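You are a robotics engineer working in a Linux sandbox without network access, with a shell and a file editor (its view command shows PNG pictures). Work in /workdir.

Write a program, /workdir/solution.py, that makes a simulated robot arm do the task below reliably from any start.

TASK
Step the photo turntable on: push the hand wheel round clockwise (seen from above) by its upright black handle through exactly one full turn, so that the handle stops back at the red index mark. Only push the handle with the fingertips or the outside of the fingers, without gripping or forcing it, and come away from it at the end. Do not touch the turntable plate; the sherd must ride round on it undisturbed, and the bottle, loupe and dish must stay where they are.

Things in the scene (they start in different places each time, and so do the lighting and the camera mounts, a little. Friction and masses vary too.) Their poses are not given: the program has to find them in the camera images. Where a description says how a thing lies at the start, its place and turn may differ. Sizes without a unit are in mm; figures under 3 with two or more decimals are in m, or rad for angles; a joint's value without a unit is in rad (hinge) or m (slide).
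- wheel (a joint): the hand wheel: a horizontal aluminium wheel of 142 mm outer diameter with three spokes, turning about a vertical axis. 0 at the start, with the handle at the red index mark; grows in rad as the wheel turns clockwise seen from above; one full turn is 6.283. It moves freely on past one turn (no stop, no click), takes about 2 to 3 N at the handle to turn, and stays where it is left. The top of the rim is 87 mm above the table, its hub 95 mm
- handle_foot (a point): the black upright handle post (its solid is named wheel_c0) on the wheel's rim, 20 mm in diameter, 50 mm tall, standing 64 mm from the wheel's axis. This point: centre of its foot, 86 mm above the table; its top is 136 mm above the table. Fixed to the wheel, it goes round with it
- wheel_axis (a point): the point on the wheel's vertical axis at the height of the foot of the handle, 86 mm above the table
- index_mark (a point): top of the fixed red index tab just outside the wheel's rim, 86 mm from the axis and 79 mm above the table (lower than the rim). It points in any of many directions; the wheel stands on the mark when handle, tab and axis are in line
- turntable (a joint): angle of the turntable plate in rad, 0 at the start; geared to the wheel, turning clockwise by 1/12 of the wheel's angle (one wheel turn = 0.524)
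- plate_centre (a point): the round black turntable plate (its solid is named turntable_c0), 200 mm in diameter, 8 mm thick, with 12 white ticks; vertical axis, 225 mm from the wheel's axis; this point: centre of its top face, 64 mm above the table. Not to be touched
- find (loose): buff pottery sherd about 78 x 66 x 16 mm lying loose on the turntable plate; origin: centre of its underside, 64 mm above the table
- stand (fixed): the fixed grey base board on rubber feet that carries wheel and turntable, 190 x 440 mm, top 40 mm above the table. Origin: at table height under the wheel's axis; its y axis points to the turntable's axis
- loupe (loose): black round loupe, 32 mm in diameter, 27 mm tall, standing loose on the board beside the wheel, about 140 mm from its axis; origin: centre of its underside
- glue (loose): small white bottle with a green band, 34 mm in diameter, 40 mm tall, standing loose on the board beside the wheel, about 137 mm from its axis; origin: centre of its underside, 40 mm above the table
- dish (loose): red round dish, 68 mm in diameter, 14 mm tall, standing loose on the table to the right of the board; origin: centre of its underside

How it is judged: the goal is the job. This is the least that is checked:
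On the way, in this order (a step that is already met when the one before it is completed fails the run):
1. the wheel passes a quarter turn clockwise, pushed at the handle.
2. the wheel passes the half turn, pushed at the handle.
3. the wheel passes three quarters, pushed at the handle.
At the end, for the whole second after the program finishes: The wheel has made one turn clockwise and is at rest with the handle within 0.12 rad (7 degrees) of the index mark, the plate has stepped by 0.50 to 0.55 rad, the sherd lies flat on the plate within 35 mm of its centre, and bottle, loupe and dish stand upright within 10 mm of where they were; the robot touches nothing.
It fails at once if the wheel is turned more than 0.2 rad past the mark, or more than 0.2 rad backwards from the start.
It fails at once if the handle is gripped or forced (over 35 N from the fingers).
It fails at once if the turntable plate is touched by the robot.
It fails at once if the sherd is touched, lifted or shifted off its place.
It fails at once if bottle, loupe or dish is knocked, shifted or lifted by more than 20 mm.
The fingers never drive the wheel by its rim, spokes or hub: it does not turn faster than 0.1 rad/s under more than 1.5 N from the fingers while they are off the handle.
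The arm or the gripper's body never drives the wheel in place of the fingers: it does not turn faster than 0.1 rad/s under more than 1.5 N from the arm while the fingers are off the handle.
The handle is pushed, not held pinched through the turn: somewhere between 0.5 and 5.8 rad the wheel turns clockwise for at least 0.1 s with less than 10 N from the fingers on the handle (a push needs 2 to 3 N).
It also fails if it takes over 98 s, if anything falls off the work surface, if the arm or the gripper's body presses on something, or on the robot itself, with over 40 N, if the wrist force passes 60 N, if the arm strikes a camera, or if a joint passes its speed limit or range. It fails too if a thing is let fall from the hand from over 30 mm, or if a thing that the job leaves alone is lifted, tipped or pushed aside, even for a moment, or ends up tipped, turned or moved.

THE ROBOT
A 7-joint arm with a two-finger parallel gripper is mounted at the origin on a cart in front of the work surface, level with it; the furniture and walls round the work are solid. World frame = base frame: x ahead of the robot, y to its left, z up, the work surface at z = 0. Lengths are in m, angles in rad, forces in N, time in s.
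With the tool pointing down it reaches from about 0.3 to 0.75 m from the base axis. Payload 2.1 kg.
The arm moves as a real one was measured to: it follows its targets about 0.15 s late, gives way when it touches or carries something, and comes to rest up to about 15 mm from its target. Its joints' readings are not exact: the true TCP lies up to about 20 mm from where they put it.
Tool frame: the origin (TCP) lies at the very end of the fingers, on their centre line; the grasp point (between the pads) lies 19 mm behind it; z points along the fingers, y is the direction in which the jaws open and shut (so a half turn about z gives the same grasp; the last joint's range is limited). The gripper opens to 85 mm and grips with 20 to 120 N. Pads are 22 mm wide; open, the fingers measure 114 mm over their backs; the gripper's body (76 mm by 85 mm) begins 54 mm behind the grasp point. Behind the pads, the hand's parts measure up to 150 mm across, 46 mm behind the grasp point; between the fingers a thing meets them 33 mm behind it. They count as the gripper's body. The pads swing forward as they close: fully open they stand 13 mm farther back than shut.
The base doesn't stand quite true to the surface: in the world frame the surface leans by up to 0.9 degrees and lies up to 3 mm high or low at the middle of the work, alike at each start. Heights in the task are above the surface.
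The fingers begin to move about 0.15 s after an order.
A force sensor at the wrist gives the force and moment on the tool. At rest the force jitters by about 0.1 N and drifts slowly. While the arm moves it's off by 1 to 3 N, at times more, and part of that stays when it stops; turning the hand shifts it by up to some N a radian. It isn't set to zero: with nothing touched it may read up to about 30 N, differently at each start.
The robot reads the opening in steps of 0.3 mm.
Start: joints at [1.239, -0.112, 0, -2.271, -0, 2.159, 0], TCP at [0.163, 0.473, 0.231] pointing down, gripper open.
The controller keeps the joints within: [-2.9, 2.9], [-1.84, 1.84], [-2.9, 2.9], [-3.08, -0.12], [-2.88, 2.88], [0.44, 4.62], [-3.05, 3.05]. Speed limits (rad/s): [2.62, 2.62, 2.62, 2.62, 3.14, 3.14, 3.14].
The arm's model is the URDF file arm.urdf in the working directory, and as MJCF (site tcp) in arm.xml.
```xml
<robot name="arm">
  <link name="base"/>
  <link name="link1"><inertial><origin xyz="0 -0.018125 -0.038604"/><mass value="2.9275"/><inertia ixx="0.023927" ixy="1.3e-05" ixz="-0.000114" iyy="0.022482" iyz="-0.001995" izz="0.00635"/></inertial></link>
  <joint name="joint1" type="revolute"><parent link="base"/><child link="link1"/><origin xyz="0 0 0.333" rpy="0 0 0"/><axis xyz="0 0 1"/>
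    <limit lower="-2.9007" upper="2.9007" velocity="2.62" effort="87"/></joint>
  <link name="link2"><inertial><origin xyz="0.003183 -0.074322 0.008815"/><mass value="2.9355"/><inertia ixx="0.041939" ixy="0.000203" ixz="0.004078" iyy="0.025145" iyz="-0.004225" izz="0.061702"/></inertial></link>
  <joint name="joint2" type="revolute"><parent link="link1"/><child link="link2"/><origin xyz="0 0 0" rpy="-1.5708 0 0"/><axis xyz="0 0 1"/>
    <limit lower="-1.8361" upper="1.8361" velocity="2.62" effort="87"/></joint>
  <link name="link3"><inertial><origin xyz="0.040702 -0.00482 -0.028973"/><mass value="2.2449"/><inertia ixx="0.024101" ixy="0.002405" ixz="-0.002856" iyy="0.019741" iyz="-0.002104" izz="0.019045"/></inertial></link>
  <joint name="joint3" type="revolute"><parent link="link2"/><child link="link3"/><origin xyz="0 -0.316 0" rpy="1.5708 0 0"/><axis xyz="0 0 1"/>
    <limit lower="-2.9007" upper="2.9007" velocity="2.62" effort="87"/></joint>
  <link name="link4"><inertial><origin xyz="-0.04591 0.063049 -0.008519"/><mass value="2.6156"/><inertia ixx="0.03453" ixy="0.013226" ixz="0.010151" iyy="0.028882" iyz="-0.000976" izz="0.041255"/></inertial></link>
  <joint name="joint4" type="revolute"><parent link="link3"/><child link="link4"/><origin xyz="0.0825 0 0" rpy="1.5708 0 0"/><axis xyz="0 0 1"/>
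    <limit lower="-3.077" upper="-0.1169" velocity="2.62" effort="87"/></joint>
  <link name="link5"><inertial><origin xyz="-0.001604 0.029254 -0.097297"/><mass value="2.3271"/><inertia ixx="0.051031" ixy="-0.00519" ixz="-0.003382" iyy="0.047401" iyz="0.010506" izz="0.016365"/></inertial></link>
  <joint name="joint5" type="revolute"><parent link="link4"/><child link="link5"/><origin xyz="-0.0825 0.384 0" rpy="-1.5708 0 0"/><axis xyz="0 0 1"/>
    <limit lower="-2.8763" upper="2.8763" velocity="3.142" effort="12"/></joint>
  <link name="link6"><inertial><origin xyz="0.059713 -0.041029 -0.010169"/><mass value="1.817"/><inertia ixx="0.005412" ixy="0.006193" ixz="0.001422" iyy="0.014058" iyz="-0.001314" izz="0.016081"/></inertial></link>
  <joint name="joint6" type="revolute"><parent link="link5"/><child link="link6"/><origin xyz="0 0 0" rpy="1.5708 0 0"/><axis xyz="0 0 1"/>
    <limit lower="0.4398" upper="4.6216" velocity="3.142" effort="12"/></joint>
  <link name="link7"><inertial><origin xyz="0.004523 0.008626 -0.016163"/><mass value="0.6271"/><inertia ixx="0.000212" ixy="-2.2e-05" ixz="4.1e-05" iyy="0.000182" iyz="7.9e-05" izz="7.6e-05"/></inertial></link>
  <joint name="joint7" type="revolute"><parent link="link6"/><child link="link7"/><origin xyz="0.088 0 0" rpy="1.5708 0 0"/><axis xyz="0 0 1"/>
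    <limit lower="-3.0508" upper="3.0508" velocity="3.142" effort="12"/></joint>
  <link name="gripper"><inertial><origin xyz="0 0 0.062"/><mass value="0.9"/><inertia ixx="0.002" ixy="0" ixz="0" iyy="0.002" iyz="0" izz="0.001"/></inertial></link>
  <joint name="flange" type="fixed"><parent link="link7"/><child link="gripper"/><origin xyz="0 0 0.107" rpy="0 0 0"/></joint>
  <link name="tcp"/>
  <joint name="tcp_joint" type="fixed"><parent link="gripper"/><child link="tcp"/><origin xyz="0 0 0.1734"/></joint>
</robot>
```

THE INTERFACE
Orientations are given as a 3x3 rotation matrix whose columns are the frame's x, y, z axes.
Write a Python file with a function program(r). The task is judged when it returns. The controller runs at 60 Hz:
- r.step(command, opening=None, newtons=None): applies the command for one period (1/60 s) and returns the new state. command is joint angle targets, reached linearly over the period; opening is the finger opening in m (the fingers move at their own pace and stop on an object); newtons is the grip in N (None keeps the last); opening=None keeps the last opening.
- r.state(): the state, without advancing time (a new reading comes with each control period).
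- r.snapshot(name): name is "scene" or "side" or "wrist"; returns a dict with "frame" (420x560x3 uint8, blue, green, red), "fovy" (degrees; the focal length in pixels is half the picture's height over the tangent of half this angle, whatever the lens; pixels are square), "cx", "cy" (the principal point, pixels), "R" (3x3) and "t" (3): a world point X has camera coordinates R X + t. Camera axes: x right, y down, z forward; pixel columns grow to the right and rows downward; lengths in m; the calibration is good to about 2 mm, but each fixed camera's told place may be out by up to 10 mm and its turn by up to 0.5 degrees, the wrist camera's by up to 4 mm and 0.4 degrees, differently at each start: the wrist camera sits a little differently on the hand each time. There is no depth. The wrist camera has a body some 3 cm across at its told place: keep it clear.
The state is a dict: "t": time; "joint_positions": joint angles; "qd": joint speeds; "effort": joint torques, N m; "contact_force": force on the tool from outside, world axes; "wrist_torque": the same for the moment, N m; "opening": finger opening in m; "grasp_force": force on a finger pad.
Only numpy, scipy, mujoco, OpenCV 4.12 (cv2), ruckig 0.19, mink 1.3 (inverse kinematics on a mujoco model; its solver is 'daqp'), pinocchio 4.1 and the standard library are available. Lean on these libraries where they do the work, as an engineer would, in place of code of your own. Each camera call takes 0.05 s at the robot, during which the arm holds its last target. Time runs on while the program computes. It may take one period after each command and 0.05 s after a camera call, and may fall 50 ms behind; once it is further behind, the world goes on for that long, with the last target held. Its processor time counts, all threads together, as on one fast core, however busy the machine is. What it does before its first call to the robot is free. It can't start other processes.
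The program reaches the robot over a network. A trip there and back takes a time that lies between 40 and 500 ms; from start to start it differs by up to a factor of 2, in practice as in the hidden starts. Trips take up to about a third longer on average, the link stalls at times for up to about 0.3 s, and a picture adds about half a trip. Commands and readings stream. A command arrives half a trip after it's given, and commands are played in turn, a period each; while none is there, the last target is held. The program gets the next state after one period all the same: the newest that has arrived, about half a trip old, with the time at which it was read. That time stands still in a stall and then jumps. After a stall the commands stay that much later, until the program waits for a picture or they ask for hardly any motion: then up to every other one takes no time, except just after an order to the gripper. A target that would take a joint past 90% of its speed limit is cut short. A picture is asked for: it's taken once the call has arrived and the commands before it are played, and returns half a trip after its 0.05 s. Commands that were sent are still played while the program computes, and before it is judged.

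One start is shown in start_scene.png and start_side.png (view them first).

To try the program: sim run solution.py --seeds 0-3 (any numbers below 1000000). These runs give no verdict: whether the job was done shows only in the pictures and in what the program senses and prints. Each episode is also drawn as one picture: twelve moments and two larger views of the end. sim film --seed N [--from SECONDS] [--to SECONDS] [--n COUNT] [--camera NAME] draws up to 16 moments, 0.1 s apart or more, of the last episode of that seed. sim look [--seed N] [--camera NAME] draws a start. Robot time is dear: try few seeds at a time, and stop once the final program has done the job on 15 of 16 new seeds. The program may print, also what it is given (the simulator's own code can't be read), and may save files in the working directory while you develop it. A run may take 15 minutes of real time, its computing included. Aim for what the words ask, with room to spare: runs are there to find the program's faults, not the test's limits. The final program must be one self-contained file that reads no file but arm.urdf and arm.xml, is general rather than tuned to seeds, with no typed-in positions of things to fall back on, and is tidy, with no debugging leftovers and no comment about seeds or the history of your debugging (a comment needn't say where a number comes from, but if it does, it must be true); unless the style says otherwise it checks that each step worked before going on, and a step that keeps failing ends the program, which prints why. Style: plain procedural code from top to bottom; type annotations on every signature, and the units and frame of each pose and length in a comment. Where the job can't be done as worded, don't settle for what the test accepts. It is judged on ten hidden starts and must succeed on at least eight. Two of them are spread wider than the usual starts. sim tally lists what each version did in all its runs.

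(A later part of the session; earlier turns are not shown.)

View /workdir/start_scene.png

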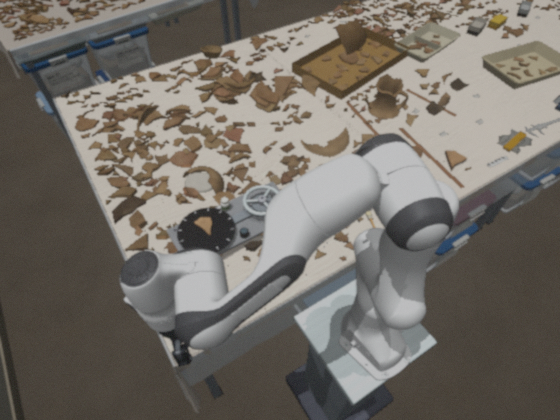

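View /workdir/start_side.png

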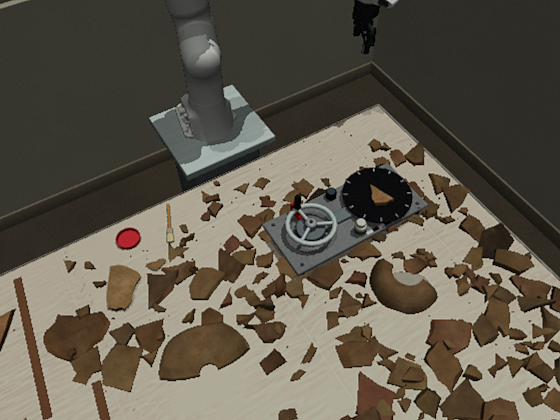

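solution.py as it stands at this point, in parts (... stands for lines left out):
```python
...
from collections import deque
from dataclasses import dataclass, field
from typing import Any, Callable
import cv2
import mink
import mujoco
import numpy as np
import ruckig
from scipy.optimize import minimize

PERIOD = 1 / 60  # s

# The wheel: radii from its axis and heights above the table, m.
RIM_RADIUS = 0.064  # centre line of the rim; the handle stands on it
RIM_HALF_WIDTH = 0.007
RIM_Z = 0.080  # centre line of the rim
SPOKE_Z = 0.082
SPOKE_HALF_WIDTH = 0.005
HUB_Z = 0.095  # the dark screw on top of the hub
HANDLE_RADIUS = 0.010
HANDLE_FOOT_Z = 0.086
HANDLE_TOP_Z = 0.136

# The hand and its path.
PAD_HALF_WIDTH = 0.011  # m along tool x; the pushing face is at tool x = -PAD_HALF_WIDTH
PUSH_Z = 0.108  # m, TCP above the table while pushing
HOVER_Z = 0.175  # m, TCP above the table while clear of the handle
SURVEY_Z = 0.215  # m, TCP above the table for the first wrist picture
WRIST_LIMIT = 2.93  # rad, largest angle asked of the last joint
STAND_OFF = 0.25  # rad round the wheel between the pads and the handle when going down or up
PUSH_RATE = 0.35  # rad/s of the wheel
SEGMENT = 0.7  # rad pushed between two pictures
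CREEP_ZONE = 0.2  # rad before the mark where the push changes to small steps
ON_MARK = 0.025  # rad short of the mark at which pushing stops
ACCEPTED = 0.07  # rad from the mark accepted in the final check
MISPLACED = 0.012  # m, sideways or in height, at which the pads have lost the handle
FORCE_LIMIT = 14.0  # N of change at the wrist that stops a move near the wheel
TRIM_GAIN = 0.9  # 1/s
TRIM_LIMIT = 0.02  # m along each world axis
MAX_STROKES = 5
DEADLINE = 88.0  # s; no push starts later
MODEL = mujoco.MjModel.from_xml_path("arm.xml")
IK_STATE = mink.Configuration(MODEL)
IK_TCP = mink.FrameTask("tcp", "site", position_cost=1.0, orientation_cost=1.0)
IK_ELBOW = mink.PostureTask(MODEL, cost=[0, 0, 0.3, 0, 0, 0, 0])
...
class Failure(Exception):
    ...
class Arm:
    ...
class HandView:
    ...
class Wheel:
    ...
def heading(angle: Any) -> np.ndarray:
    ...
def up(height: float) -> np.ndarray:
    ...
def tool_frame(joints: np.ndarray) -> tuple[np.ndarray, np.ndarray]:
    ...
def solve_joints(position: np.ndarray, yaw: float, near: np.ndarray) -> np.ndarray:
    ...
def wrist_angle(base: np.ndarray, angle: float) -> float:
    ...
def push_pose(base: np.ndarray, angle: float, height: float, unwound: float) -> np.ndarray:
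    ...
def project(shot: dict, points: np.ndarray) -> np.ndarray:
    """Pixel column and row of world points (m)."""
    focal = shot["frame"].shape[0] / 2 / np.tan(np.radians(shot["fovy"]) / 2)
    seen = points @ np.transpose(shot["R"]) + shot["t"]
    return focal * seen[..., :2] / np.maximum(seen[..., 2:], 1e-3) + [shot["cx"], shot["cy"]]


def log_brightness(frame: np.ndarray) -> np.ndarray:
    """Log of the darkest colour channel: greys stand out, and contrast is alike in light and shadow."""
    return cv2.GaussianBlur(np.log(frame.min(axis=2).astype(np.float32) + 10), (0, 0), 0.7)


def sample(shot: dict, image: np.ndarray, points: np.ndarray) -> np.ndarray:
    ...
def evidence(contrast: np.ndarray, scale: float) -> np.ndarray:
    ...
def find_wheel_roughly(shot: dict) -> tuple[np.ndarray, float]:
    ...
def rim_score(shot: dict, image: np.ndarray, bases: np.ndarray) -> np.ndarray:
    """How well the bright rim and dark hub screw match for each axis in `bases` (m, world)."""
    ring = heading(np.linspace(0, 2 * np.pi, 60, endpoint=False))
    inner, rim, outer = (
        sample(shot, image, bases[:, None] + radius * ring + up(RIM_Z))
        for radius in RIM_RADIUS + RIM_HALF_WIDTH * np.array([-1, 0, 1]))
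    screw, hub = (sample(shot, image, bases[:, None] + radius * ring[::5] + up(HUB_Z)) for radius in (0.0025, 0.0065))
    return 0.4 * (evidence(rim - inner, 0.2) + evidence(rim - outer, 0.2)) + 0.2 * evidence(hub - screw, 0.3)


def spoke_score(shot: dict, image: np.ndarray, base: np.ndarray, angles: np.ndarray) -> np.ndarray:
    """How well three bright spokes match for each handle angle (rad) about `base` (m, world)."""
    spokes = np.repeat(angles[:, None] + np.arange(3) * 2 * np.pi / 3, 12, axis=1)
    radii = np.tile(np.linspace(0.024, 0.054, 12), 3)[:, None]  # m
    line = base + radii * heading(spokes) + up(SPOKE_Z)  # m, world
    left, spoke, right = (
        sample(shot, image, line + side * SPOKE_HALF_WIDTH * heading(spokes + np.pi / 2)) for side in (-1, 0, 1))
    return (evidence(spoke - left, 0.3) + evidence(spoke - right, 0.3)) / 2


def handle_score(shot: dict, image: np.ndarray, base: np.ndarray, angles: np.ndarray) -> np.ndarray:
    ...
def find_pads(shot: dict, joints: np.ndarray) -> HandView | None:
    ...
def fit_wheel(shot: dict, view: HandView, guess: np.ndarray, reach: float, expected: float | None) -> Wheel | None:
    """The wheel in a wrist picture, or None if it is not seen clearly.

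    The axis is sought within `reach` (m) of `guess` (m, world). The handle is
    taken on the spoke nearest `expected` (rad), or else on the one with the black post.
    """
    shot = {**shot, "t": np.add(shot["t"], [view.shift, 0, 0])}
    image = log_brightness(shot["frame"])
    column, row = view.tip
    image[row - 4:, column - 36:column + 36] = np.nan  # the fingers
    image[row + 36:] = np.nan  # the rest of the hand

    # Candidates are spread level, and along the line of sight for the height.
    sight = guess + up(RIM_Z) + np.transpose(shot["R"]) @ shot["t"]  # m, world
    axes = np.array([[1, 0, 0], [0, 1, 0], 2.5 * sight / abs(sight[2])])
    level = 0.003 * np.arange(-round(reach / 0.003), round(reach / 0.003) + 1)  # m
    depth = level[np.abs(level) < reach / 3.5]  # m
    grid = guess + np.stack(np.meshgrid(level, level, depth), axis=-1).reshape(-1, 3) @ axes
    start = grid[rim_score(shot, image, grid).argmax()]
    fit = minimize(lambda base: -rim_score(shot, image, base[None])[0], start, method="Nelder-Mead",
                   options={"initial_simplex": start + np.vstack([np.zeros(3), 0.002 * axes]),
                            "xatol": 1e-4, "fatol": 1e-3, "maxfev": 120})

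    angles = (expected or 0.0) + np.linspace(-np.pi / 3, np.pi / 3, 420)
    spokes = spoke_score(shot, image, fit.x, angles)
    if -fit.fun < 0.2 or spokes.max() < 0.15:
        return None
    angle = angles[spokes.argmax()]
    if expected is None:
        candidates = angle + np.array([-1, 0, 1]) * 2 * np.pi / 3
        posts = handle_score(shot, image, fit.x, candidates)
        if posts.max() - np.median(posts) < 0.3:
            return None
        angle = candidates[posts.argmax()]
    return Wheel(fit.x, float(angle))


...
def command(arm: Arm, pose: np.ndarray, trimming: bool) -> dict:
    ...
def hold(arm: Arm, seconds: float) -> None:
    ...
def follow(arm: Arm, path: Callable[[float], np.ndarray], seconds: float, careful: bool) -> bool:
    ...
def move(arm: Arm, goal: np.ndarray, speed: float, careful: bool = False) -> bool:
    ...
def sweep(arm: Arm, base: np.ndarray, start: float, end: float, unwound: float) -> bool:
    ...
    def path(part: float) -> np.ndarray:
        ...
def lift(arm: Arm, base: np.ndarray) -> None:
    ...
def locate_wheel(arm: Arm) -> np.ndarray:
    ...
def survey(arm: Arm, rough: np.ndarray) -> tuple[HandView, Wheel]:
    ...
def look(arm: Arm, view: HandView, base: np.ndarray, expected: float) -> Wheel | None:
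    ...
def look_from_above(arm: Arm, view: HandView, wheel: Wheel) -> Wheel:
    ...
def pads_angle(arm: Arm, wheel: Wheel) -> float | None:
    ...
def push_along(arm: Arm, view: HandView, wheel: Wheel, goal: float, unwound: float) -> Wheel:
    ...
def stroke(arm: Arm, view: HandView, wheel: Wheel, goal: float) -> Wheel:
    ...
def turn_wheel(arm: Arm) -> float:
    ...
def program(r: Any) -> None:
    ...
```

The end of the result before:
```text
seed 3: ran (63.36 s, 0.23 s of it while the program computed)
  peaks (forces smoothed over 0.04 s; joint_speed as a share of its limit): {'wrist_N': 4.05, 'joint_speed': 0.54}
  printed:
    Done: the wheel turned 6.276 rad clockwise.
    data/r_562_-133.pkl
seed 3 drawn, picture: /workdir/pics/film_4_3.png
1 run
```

```bash
cd /workdir; python v3.py data/r_562_-133.pkl
```

View /workdir/m.png

View /workdir/p.png

View /workdir/pics/film_4_3.png

```text
t   5.1 turned  0.000 base [ 569.4 -150.8   10.1] rad -33.0 z 201.8 gap  1.730 q7  1.44 sc 0.70 0.66 F [0. 0. 0.]
t   7.1 turned  0.012 base [ 568.5 -146.9   18.2] rad  -0.1 z 166.6 gap  0.308 q7  1.73 sc 0.70 0.55 F [0.1 0.2 0.1]
t   9.9 turned  0.010 base [ 569.5 -146.    14.4] rad   0.6 z 114.5 gap  0.274 q7  1.75 sc 0.55 0.53 F [0.1 0.  0.1]
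t  13.0 turned  0.389 base [ 570.5 -145.4   15.3] rad   1.2 z 106.4 gap  0.028 q7  2.50 sc 0.55 0.70 F [-2.7 -0.   2.1]
t  15.8 turned  1.093 base [ 570.7 -145.3   15.4] rad  -0.1 z 106.1 gap  0.055 q7  2.90 sc 0.49 0.47 F [-1.9  1.6  0.1]
t  18.8 turned  1.085 base [ 571.4 -148.5   13. ] rad   1.7 z 172.8 gap  0.199 q7  2.90 sc 0.68 0.73 F [ 0.1  0.4 -0.2]
t  23.8 turned  1.083 base [ 571.2 -148.4   12.6] rad  -1.4 z 173.4 gap  0.198 q7 -2.90 sc 0.73 0.75 F [ 0.4  0.4 -0.1]
t  26.8 turned  1.085 base [ 571.1 -146.4   13.4] rad  -2.3 z 108.8 gap  0.260 q7 -2.90 sc 0.67 0.77 F [0.3 0.4 0.1]
t  29.9 turned  1.578 base [ 570.5 -146.3   13.1] rad   1.6 z 107.2 gap  0.056 q7 -2.65 sc 0.53 0.69 F [-1.9  0.8  1.2]
t  33.0 turned  2.210 base [ 569.  -147.5    9.7] rad   2.2 z 111.2 gap  0.029 q7 -1.99 sc 0.62 0.67 F [-1.7  2.   0.3]
t  36.0 turned  2.843 base [ 568.3 -148.1    8.6] rad   2.3 z 110.7 gap  0.018 q7 -1.39 sc 0.60 0.53 F [1.3 2.4 2.5]
t  39.1 turned  3.427 base [ 567.2 -147.9    5.9] rad   4.2 z 107.4 gap -0.010 q7 -0.82 sc 0.45 0.50 F [2.9 1.  1.3]
t  42.0 turned  4.135 base [ 569.2 -147.4    4.8] rad   1.2 z 109.4 gap -0.034 q7 -0.25 sc 0.28 0.46 F [ 2.8 -2.3 -0.7]
t  45.3 turned  4.801 base [ 566.7 -147.1   12.1] rad   0.2 z 101.0 gap -0.027 q7  0.47 sc 0.46 0.43 F [ 1.4 -2.4 -0.8]
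t  48.2 turned  5.476 base [ 568.4 -146.6   13.3] rad   1.6 z 107.5 gap -0.036 q7  1.17 sc 0.46 0.61 F [ 1.3 -2.  -1.5]
t  51.7 turned  6.062 base [ 568.5 -145.    16.5] rad   0.8 z 104.2 gap -0.006 q7  1.83 sc 0.53 0.50 F [-1.4 -1.7 -1. ]
t  54.1 turned  6.220 base [ 569.6 -144.5   16.4] rad   1.0 z 107.2 gap  0.028 q7  1.94 sc 0.53 0.56 F [-1.7 -1.4 -1.9]
t  56.4 turned  6.237 base [ 569.5 -144.9   16.2] rad   1.1 z 107.9 gap  0.011 q7  1.97 sc 0.52 0.57 F [-0.9 -1.8 -2.3]
t  58.7 turned  6.288 base [ 570.  -144.7   16. ] rad   1.4 z 108.4 gap  0.043 q7  1.99 sc 0.53 0.60 F [-1.3 -1.4 -2. ]
t  61.9 turned  6.276 base [ 569.8 -147.8   15.8] rad  -2.5 z 178.1 gap  0.117 q7  1.99 sc 0.73 0.63 F [0.5 0.4 0.1]
```

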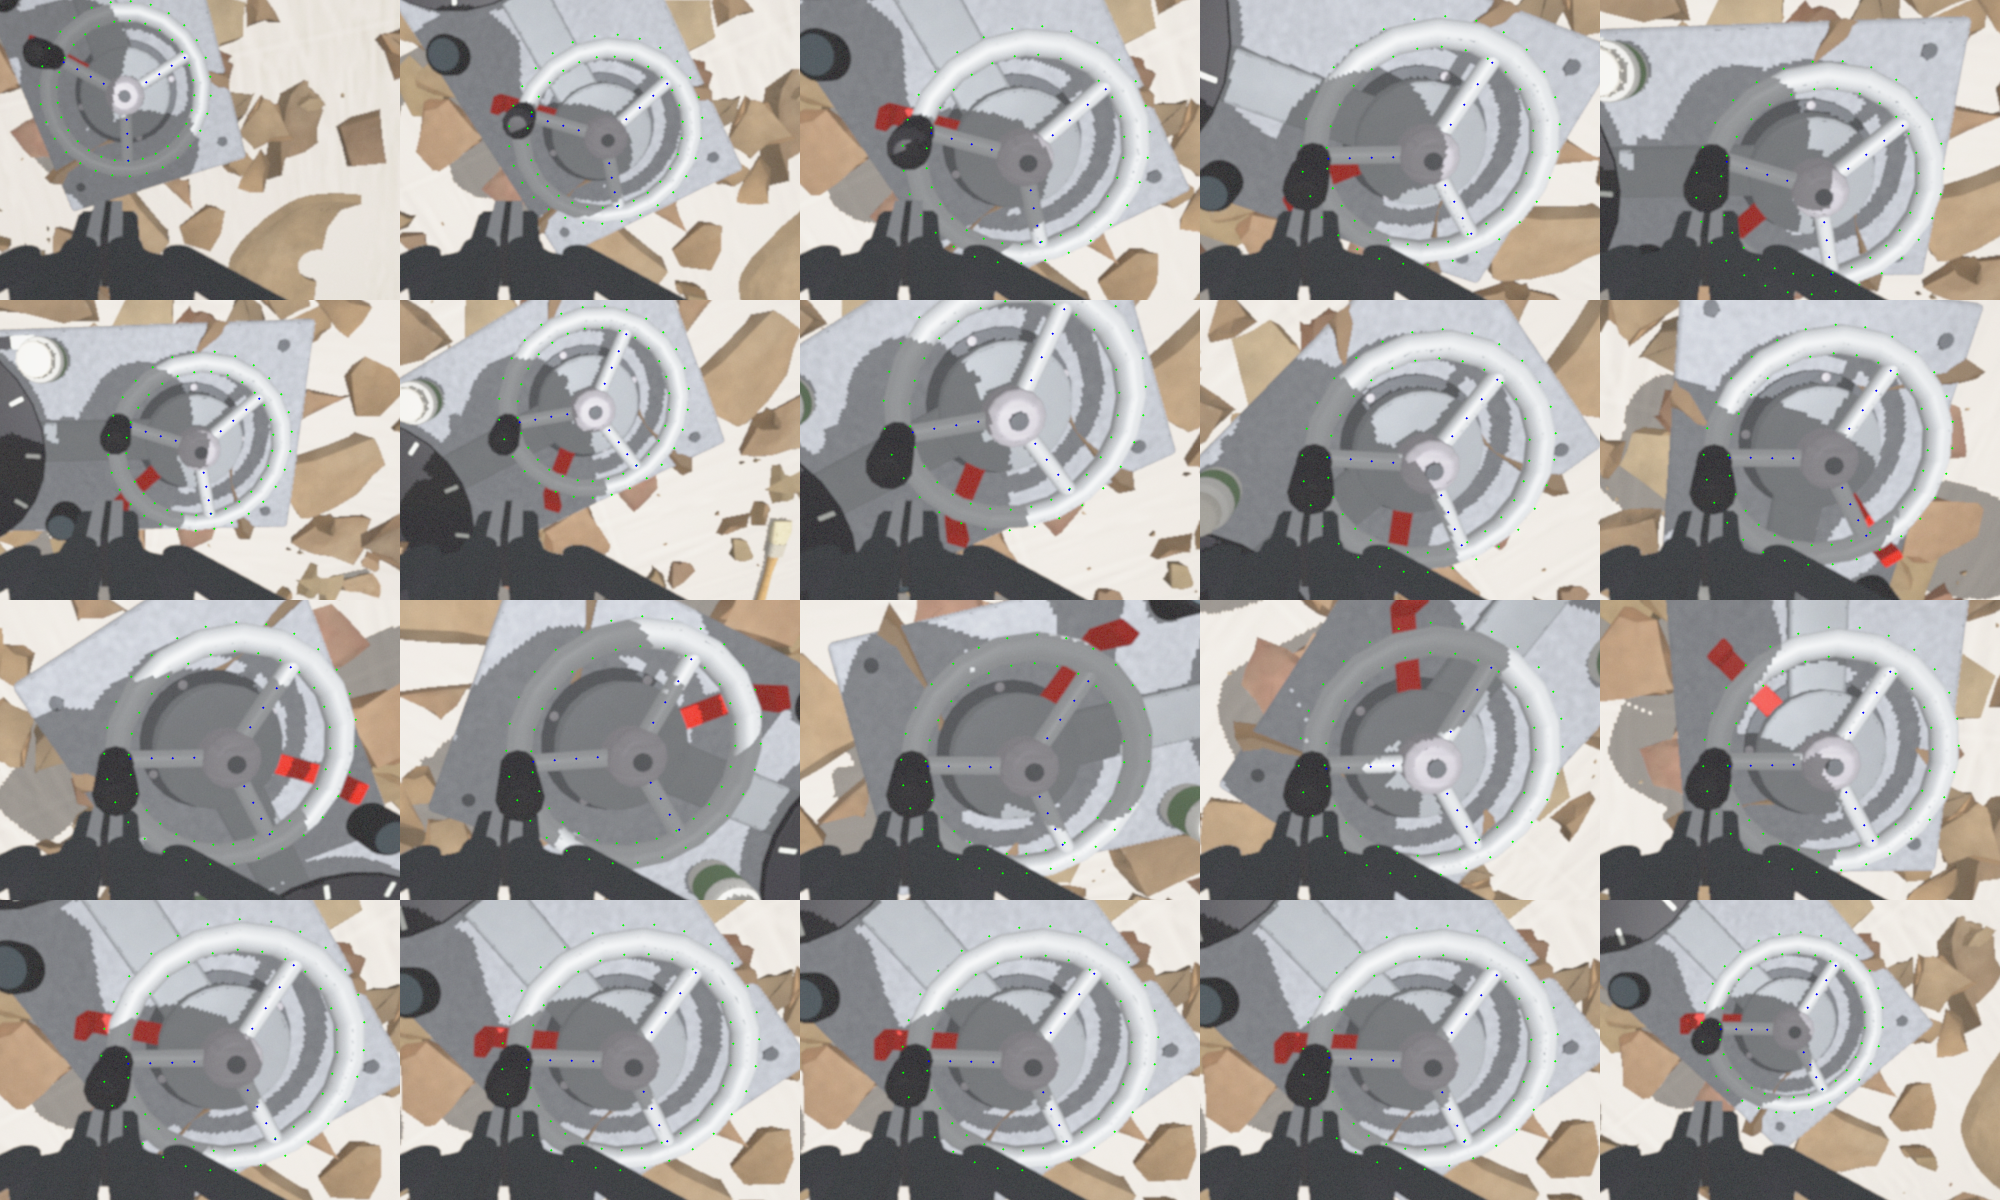

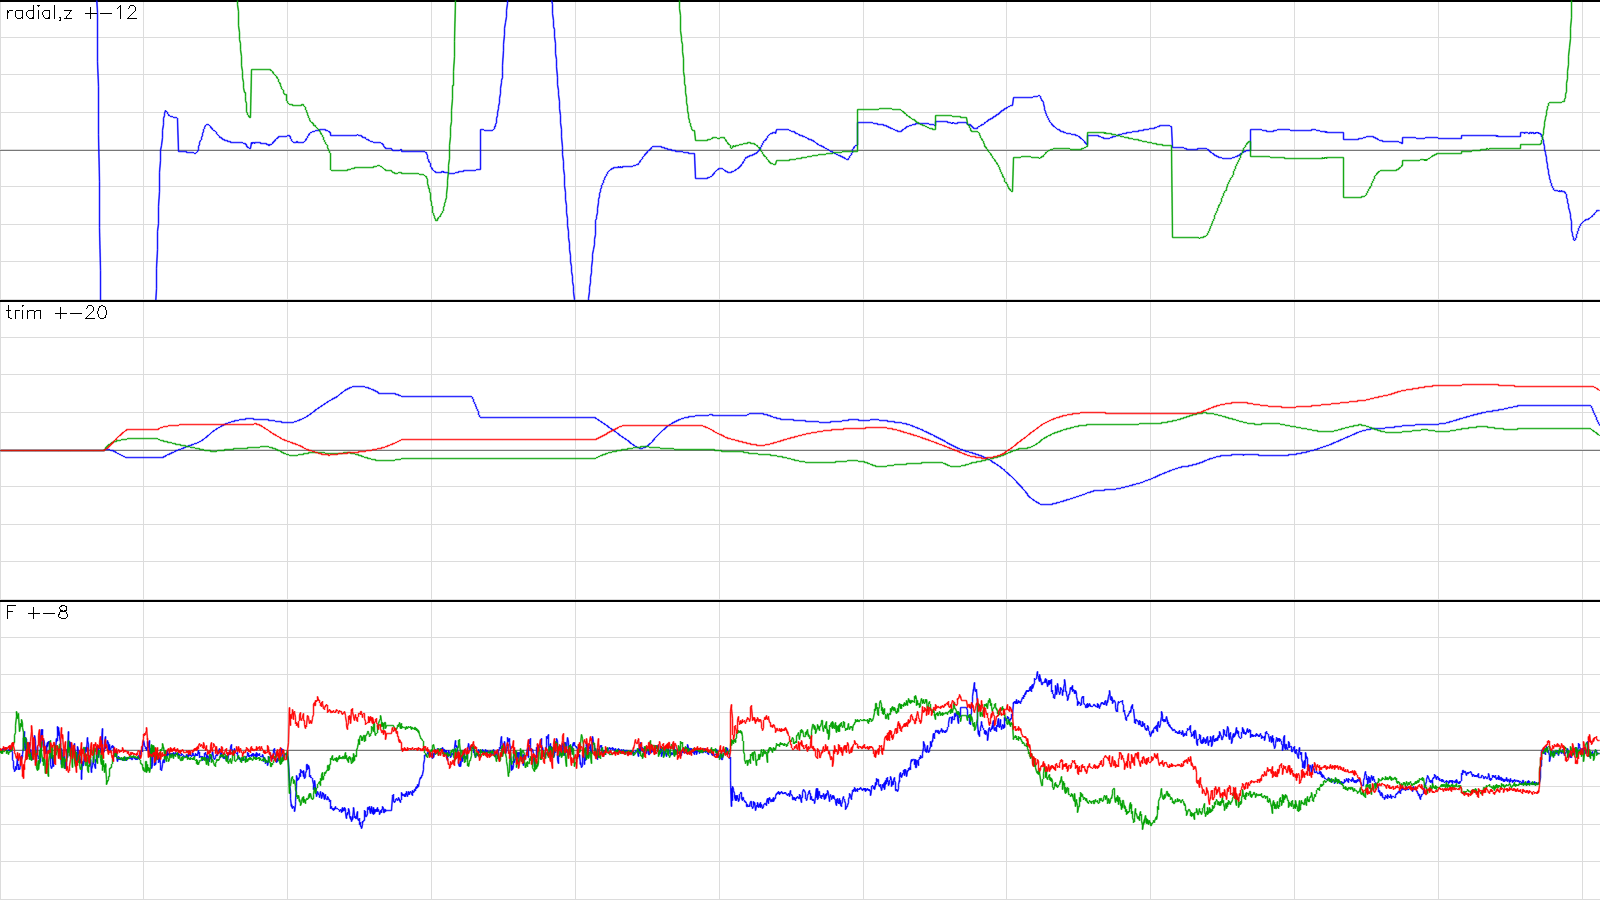

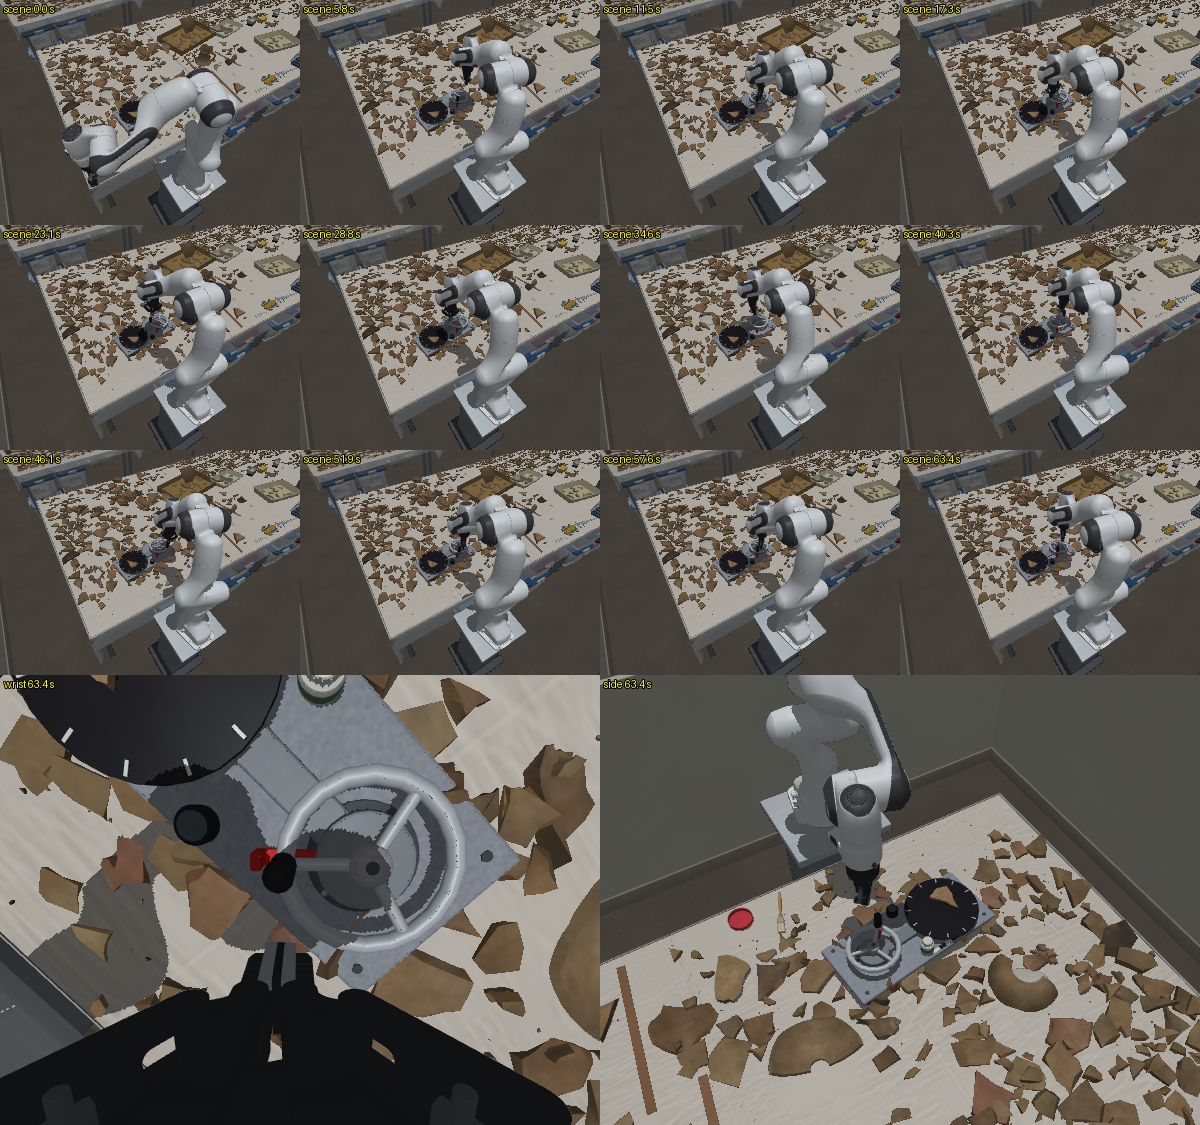

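```bash
cd /workdir; cat > v4.py <<'E'
import solution as S,numpy as np,cv2,pickle,sys
L=pickle.load(open(sys.argv[1],'rb'));ims=[]
for i in map(int,sys.argv[2:]):
    sh,v,g,re,ex,w,st,n=L['fits'][i];b,a=w
    sh={**sh,'t':sh['t']+[v[0],0,0]};K=3
    im=(255*(sh['frame']/255.)**.6).astype(np.uint8);im=cv2.resize(im,None,fx=K,fy=K,interpolation=cv2.INTER_CUBIC)
    def pts(P,c):
        for p in S.project(sh,np.array(P).reshape(-1,3)): cv2.circle(im,tuple(np.rint((p+.5)*K-.5).astype(int).tolist()),2,c,-1)
    ring=S.heading(np.linspace(0,2*np.pi,40))
    for r in(.057,.071):pts(b+r*ring+S.up(.08),(0,255,0))
    pts(b+S.up(S.HUB_Z),(0,0,255))
    for z in(.086,.126):pts(b+.064*S.heading(a)+.01*ring[::2]+S.up(z),(0,255,255))
    p,R=S.tool_frame(st['joint_positions']);pts([p+R@[-.011,y,z] for y in(-.0075,0,.0075) for z in(0,-.01,-.02,-.0375)],(255,0,255))
    ims.append(im[200:1000,650:1620])
cv2.imwrite('m.png',np.vstack([np.hstack(ims[i:i+2]) for i in (0,2)]))
E
python v4.py data/r_562_-133.pkl 4 11 12 17
```

View /workdir/m.png

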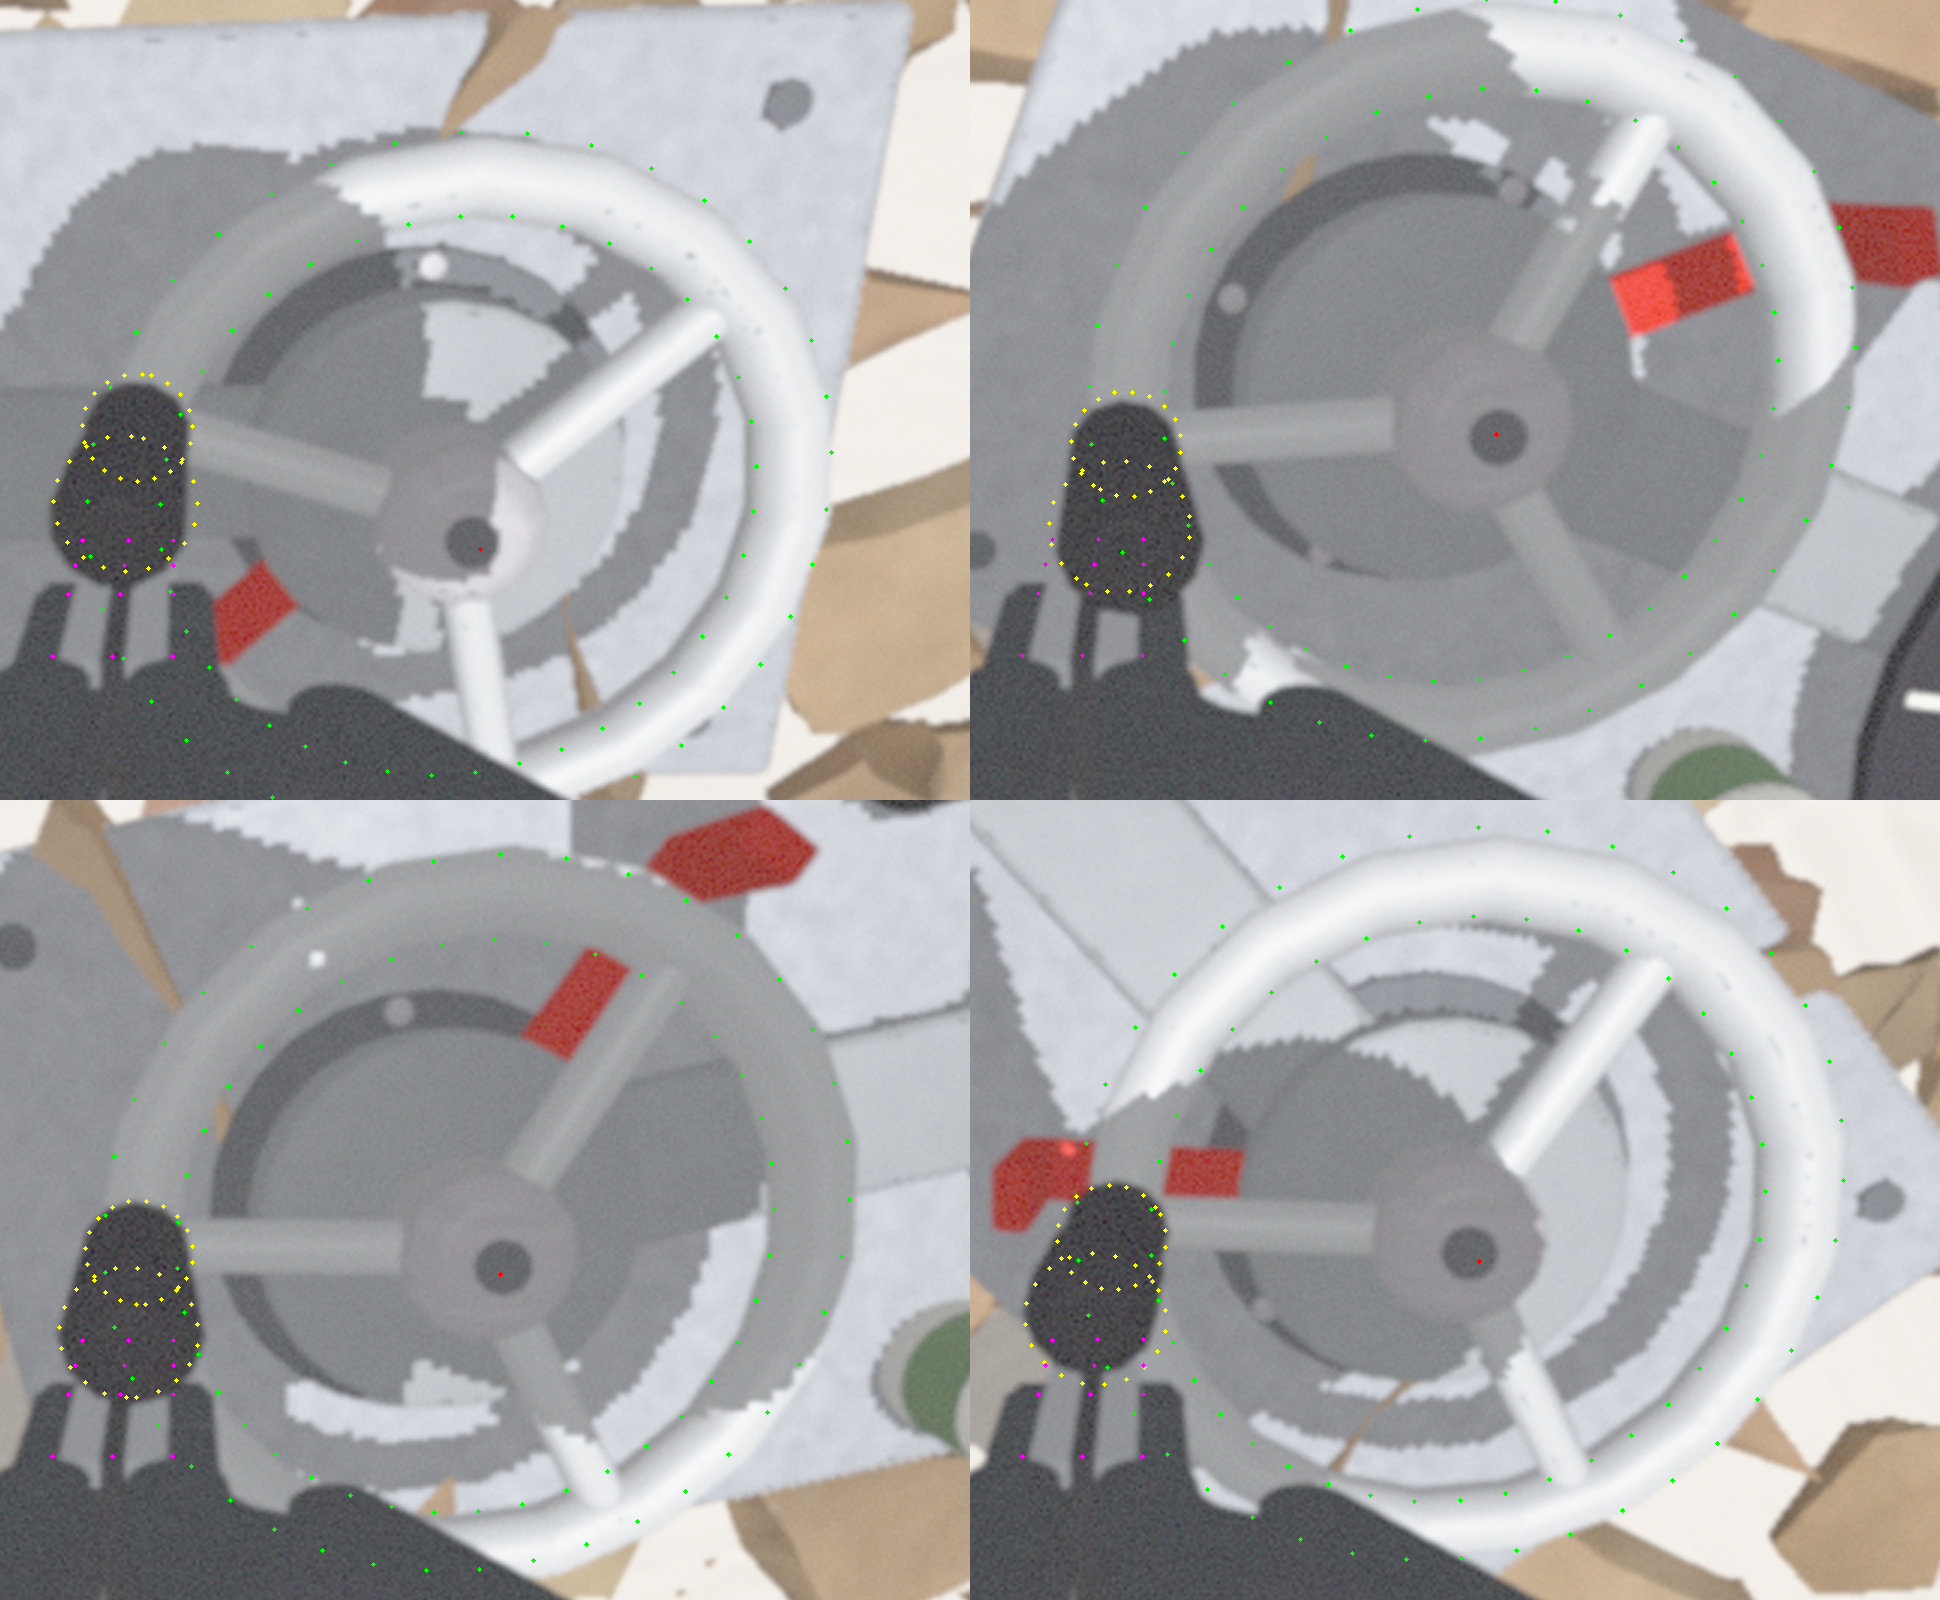

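```bash
cd /workdir; python - <<'E'
s=open('solution.py').read()
s=s.replace('''    return 0.4 * (evidence(rim - inner, 0.2) + evidence(rim - outer, 0.2)) + 0.2 * evidence(hub - screw, 0.3)
''','''    return 0.4 * (evidence(rim - inner, 0.08) + evidence(rim - outer, 0.08)) + 0.2 * evidence(hub - screw, 0.2)


def refine_axis(shot: dict, image: np.ndarray, start: np.ndarray) -> np.ndarray:
    """Axis (m, world) near `start` that best puts the outlines of the rim and hub screw on edges.

    Unlike the rim's brightest line, its outline does not move with the light.
    """
    angles = np.linspace(0, 2 * np.pi, 120, endpoint=False)
    ring = heading(angles)
    tube = RIM_MEAN_RADIUS * ring + up(RIM_Z)  # m, world, from the axis at table height
    across = np.cross(heading(angles + np.pi / 2), camera_position(shot) - start - tube)
    across /= np.linalg.norm(across, axis=1, keepdims=True)
    outline = np.vstack([tube + RIM_HALF_WIDTH * across, tube - RIM_HALF_WIDTH * across,
                         SCREW_RADIUS * ring[::3] + up(HUB_Z)])  # m, world, from the axis at table height
    normals = np.vstack([across, -across, ring[::3]])
    probes = np.array([outline - 0.001 * normals, outline + 0.001 * normals])

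    def cost(base: np.ndarray) -> float:
        inside, outside = sample(shot, image, base + probes)
        return -float(evidence(np.abs(inside - outside), 0.15))

    simplex = start + np.vstack([np.zeros(3), 0.0015 * search_axes(shot, start)])
    return minimize(cost, start, method="Nelder-Mead",
                    options={"initial_simplex": simplex, "xatol": 1e-4, "fatol": 1e-3, "maxfev": 150}).x
''')
s=s.replace('''def log_brightness(''','''def camera_position(shot: dict) -> np.ndarray:
    """Where the picture was taken from (m, world)."""
    return -np.transpose(shot["R"]) @ shot["t"]


def search_axes(shot: dict, base: np.ndarray) -> np.ndarray:
    """Rows of world directions in which to vary the axis `base` (m, world): level, and along the line of sight."""
    sight = camera_position(shot) - base - up(RIM_Z)  # m, world
    return np.array([[1, 0, 0], [0, 1, 0], 2.5 * sight / sight[2]])


def log_brightness(''')
a=s.index('    # Candidates are spread');b=s.index('    angles = (expected or')
s=s[:a]+'''    level = 0.003 * np.arange(-round(reach / 0.003), round(reach / 0.003) + 1)  # m
    depth = level[np.abs(level) < reach / 3.5]  # m
    grid = guess + np.stack(np.meshgrid(level, level, depth), axis=-1).reshape(-1, 3) @ search_axes(shot, guess)
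    rims = rim_score(shot, image, grid)
    base = refine_axis(shot, image, grid[rims.argmax()])

'''+s[b:]
s=s.replace('-fit.fun < 0.2','rims.max() < 0.25').replace('fit.x','base')
s=s.replace('(evidence(spoke - left, 0.3) + evidence(spoke - right, 0.3))','(evidence(spoke - left, 0.2) + evidence(spoke - right, 0.2))')
s=s.replace('''RIM_HALF_WIDTH = 0.007
''','''RIM_MEAN_RADIUS = 0.0634  # a little less, as the rim is made of straight pieces
RIM_HALF_WIDTH = 0.007
''').replace('''HANDLE_RADIUS = 0.010
''','''SCREW_RADIUS = 0.0045
HANDLE_RADIUS = 0.010
''')
open('solution.py','w').write(s)
E
cat > v5.py <<'E'
import solution as S,numpy as np,pickle,glob,time,sys
np.set_printoptions(precision=1,suppress=True,linewidth=170)
rng=np.random.default_rng(0)
def go(sh,view,g,ex,reach=.012):
    ws=[S.fit_wheel(sh,view,g+rng.uniform(-.005,.005,3),reach,ex) for _ in range(6)]
    if not all(ws): print('NONE',sum(w is None for w in ws));return
    B=np.array([w.base for w in ws])*1000;A=np.array([w.angle for w in ws])
    s2={**sh,'t':sh['t']+[view.shift,0,0]};im=S.log_brightness(sh['frame']);c,r=view.tip;im[r-4:,c-36:c+36]=np.nan;im[r+36:]=np.nan
    fp=S.rim_score(s2,im,ws[0].base+np.c_[(S.heading(rng.uniform(0,7,1500))*rng.uniform(.01,.04,(1500,1)))[:,:2],np.zeros(1500)]).max()
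    print(B.mean(0),np.ptp(B,axis=0),f'{A.mean():.3f} {np.ptp(A):.3f} rim {S.rim_score(s2,im,ws[0].base[None])[0]:.2f} false {fp:.2f} spoke {S.spoke_score(s2,im,ws[0].base,A[:1])[0]:.2f}')
if len(sys.argv)==1:
 for f in sorted(glob.glob('data/e1*')):
  o=pickle.load(open(f,'rb'));sh,st,_=o['shots'][0];view=S.find_pads(sh,st['joint_positions']);w=S.fit_wheel(sh,view,S.find_wheel_roughly(o['side'])[0],.042,None);print(f)
  for sh,st,_ in o['shots']: go(sh,view,w.base,w.angle)
for f in sys.argv[1:] or glob.glob('data/r_*'):
  print(f)
  for sh,v,g,re,ex,w,st,n in pickle.load(open(f,'rb'))['fits']: go(sh,S.HandView(*v),w[0] if w else g,w[1] if w else ex)
E
python v5.py
```

```text
data/e1_502_-35.pkl
[519.6 -47.   10.2] [0.  0.  0.2] -2.386 0.005 rim 0.62 false 0.27 spoke 0.74
[518.6 -45.9   6.1] [0.3 1.3 3.6] -2.384 0.025 rim 0.41 false 0.25 spoke 0.45
[519.3 -44.5   8.7] [1.2 0.6 2.1] -2.389 0.000 rim 0.88 false 0.26 spoke 0.93
[518.5 -45.5   6.9] [1.7 2.1 4.2] -2.383 0.005 rim 0.77 false 0.29 spoke 0.89
[517.1 -47.2   8.9] [ 2.6  6.6 25.9] -2.384 0.000 rim 0.65 false 0.24 spoke 0.84
[517.5 -47.6   7.4] [0.7 0.9 2. ] -2.389 0.015 rim 0.75 false 0.27 spoke 0.79
[517.3 -47.2   8.7] [0.3 0.2 0.5] -2.396 0.005 rim 0.65 false 0.28 spoke 0.89
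[517.9 -44.4  12.6] [0.1 0.1 0.1] -2.384 0.000 rim 0.77 false 0.30 spoke 0.92
[519. -44.  11.] [1.2 3.8 6.2] -2.394 0.000 rim 0.85 false 0.29 spoke 0.95
data/e1_564_-135.pkl
[ 570.8 -151.2   10.6] [0.1 0.1 0.4] 2.439 0.000 rim 0.62 false 0.20 spoke 0.64
[ 570.  -149.4   10.4] [0.1 0.2 0.2] 2.448 0.005 rim 0.58 false 0.23 spoke 0.46
[ 571.  -148.2    9.8] [1.9 0.4 2.6] 2.429 0.000 rim 0.85 false 0.31 spoke 0.73
[ 571.1 -149.1   10. ] [1.1 1.6 3.4] 2.436 0.005 rim 0.78 false 0.21 spoke 0.78
[ 570.1 -149.7    7.6] [0.  0.1 0.1] 2.469 0.000 rim 0.69 false 0.25 spoke 0.58
[ 568.5 -150.4    8. ] [0.4 0.1 0.8] 2.449 0.000 rim 0.52 false 0.20 spoke 0.76
[ 568.6 -149.5   10. ] [0.3 0.5 4.4] 2.456 0.010 rim 0.68 false 0.28 spoke 0.79
[ 569.9 -147.    13.9] [0.6 2.5 3.8] 2.431 0.005 rim 0.73 false 0.25 spoke 0.76
[ 571.7 -146.5   13.3] [0.  0.  0.2] 2.429 0.000 rim 0.75 false 0.29 spoke 0.84
data/r_562_-133.pkl
[ 568.7 -151.4    8.9] [0.  0.  0.2] 2.434 0.000 rim 0.86 false 0.26 spoke 0.76
[ 569.6 -147.1   12.7] [0.3 0.5 3.1] 2.433 0.010 rim 0.60 false 0.23 spoke 0.61
[ 569.2 -145.1   13.9] [0.2 0.3 0.3] 2.431 0.010 rim 0.56 false 0.24 spoke 0.67
[ 571.  -145.2   12.6] [1.1 1.5 1.5] 2.044 0.005 rim 0.51 false 0.24 spoke 0.88
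[ 569.9 -146.2   11.4] [0.3 0.5 1.2] 1.345 0.010 rim 0.49 false 0.23 spoke 0.61
[ 571.7 -147.6   11.8] [1.9 1.6 3.8] 1.355 0.005 rim 0.73 false 0.25 spoke 0.82
[ 571.5 -147.8   11.2] [1.9 0.9 3.9] 1.357 0.005 rim 0.82 false 0.26 spoke 0.85
[ 571.2 -146.1   11.4] [1.4 0.5 1.9] 1.359 0.000 rim 0.71 false 0.32 spoke 0.86
[ 570.4 -146.9    9.7] [1.8 0.3 2.1] 0.864 0.020 rim 0.55 false 0.29 spoke 0.72
[ 569.  -147.2    8.1] [1.6 1.3 6.1] 0.230 0.000 rim 0.62 false 0.23 spoke 0.72
[ 568.3 -147.1    6.2] [0.1 0.  0.2] -0.402 0.005 rim 0.62 false 0.18 spoke 0.67
[ 567.9 -147.8    6.2] [0.7 0.1 0.3] -0.987 0.005 rim 0.53 false 0.20 spoke 0.63
[ 567.7 -147.9    6.7] [0.2 0.5 1. ] -1.691 0.000 rim 0.32 false 0.24 spoke 0.60
[ 566.8 -147.5   10.2] [6.2 0.1 9.4] -2.337 0.030 rim 0.49 false 0.21 spoke 0.56
[ 568.8 -147.1   10.8] [0.5 2.1 2.3] -3.053 0.010 rim 0.46 false 0.29 spoke 0.73
[ 569.9 -144.8   13.2] [0.1 0.2 0.3] -3.642 0.005 rim 0.55 false 0.22 spoke 0.72
[ 570.  -145.1   13.4] [0.2 2.6 2.7] -3.785 0.015 rim 0.54 false 0.27 spoke 0.73
[ 570.  -144.7   13.8] [0.2 0.2 0.4] -3.814 0.005 rim 0.53 false 0.23 spoke 0.77
[ 570.  -144.6   13.9] [0.4 0.3 0.9] -3.840 0.005 rim 0.54 false 0.27 spoke 0.76
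[ 570.3 -146.9   12.3] [0.7 0.2 2. ] -3.833 0.005 rim 0.76 false 0.24 spoke 0.71
```

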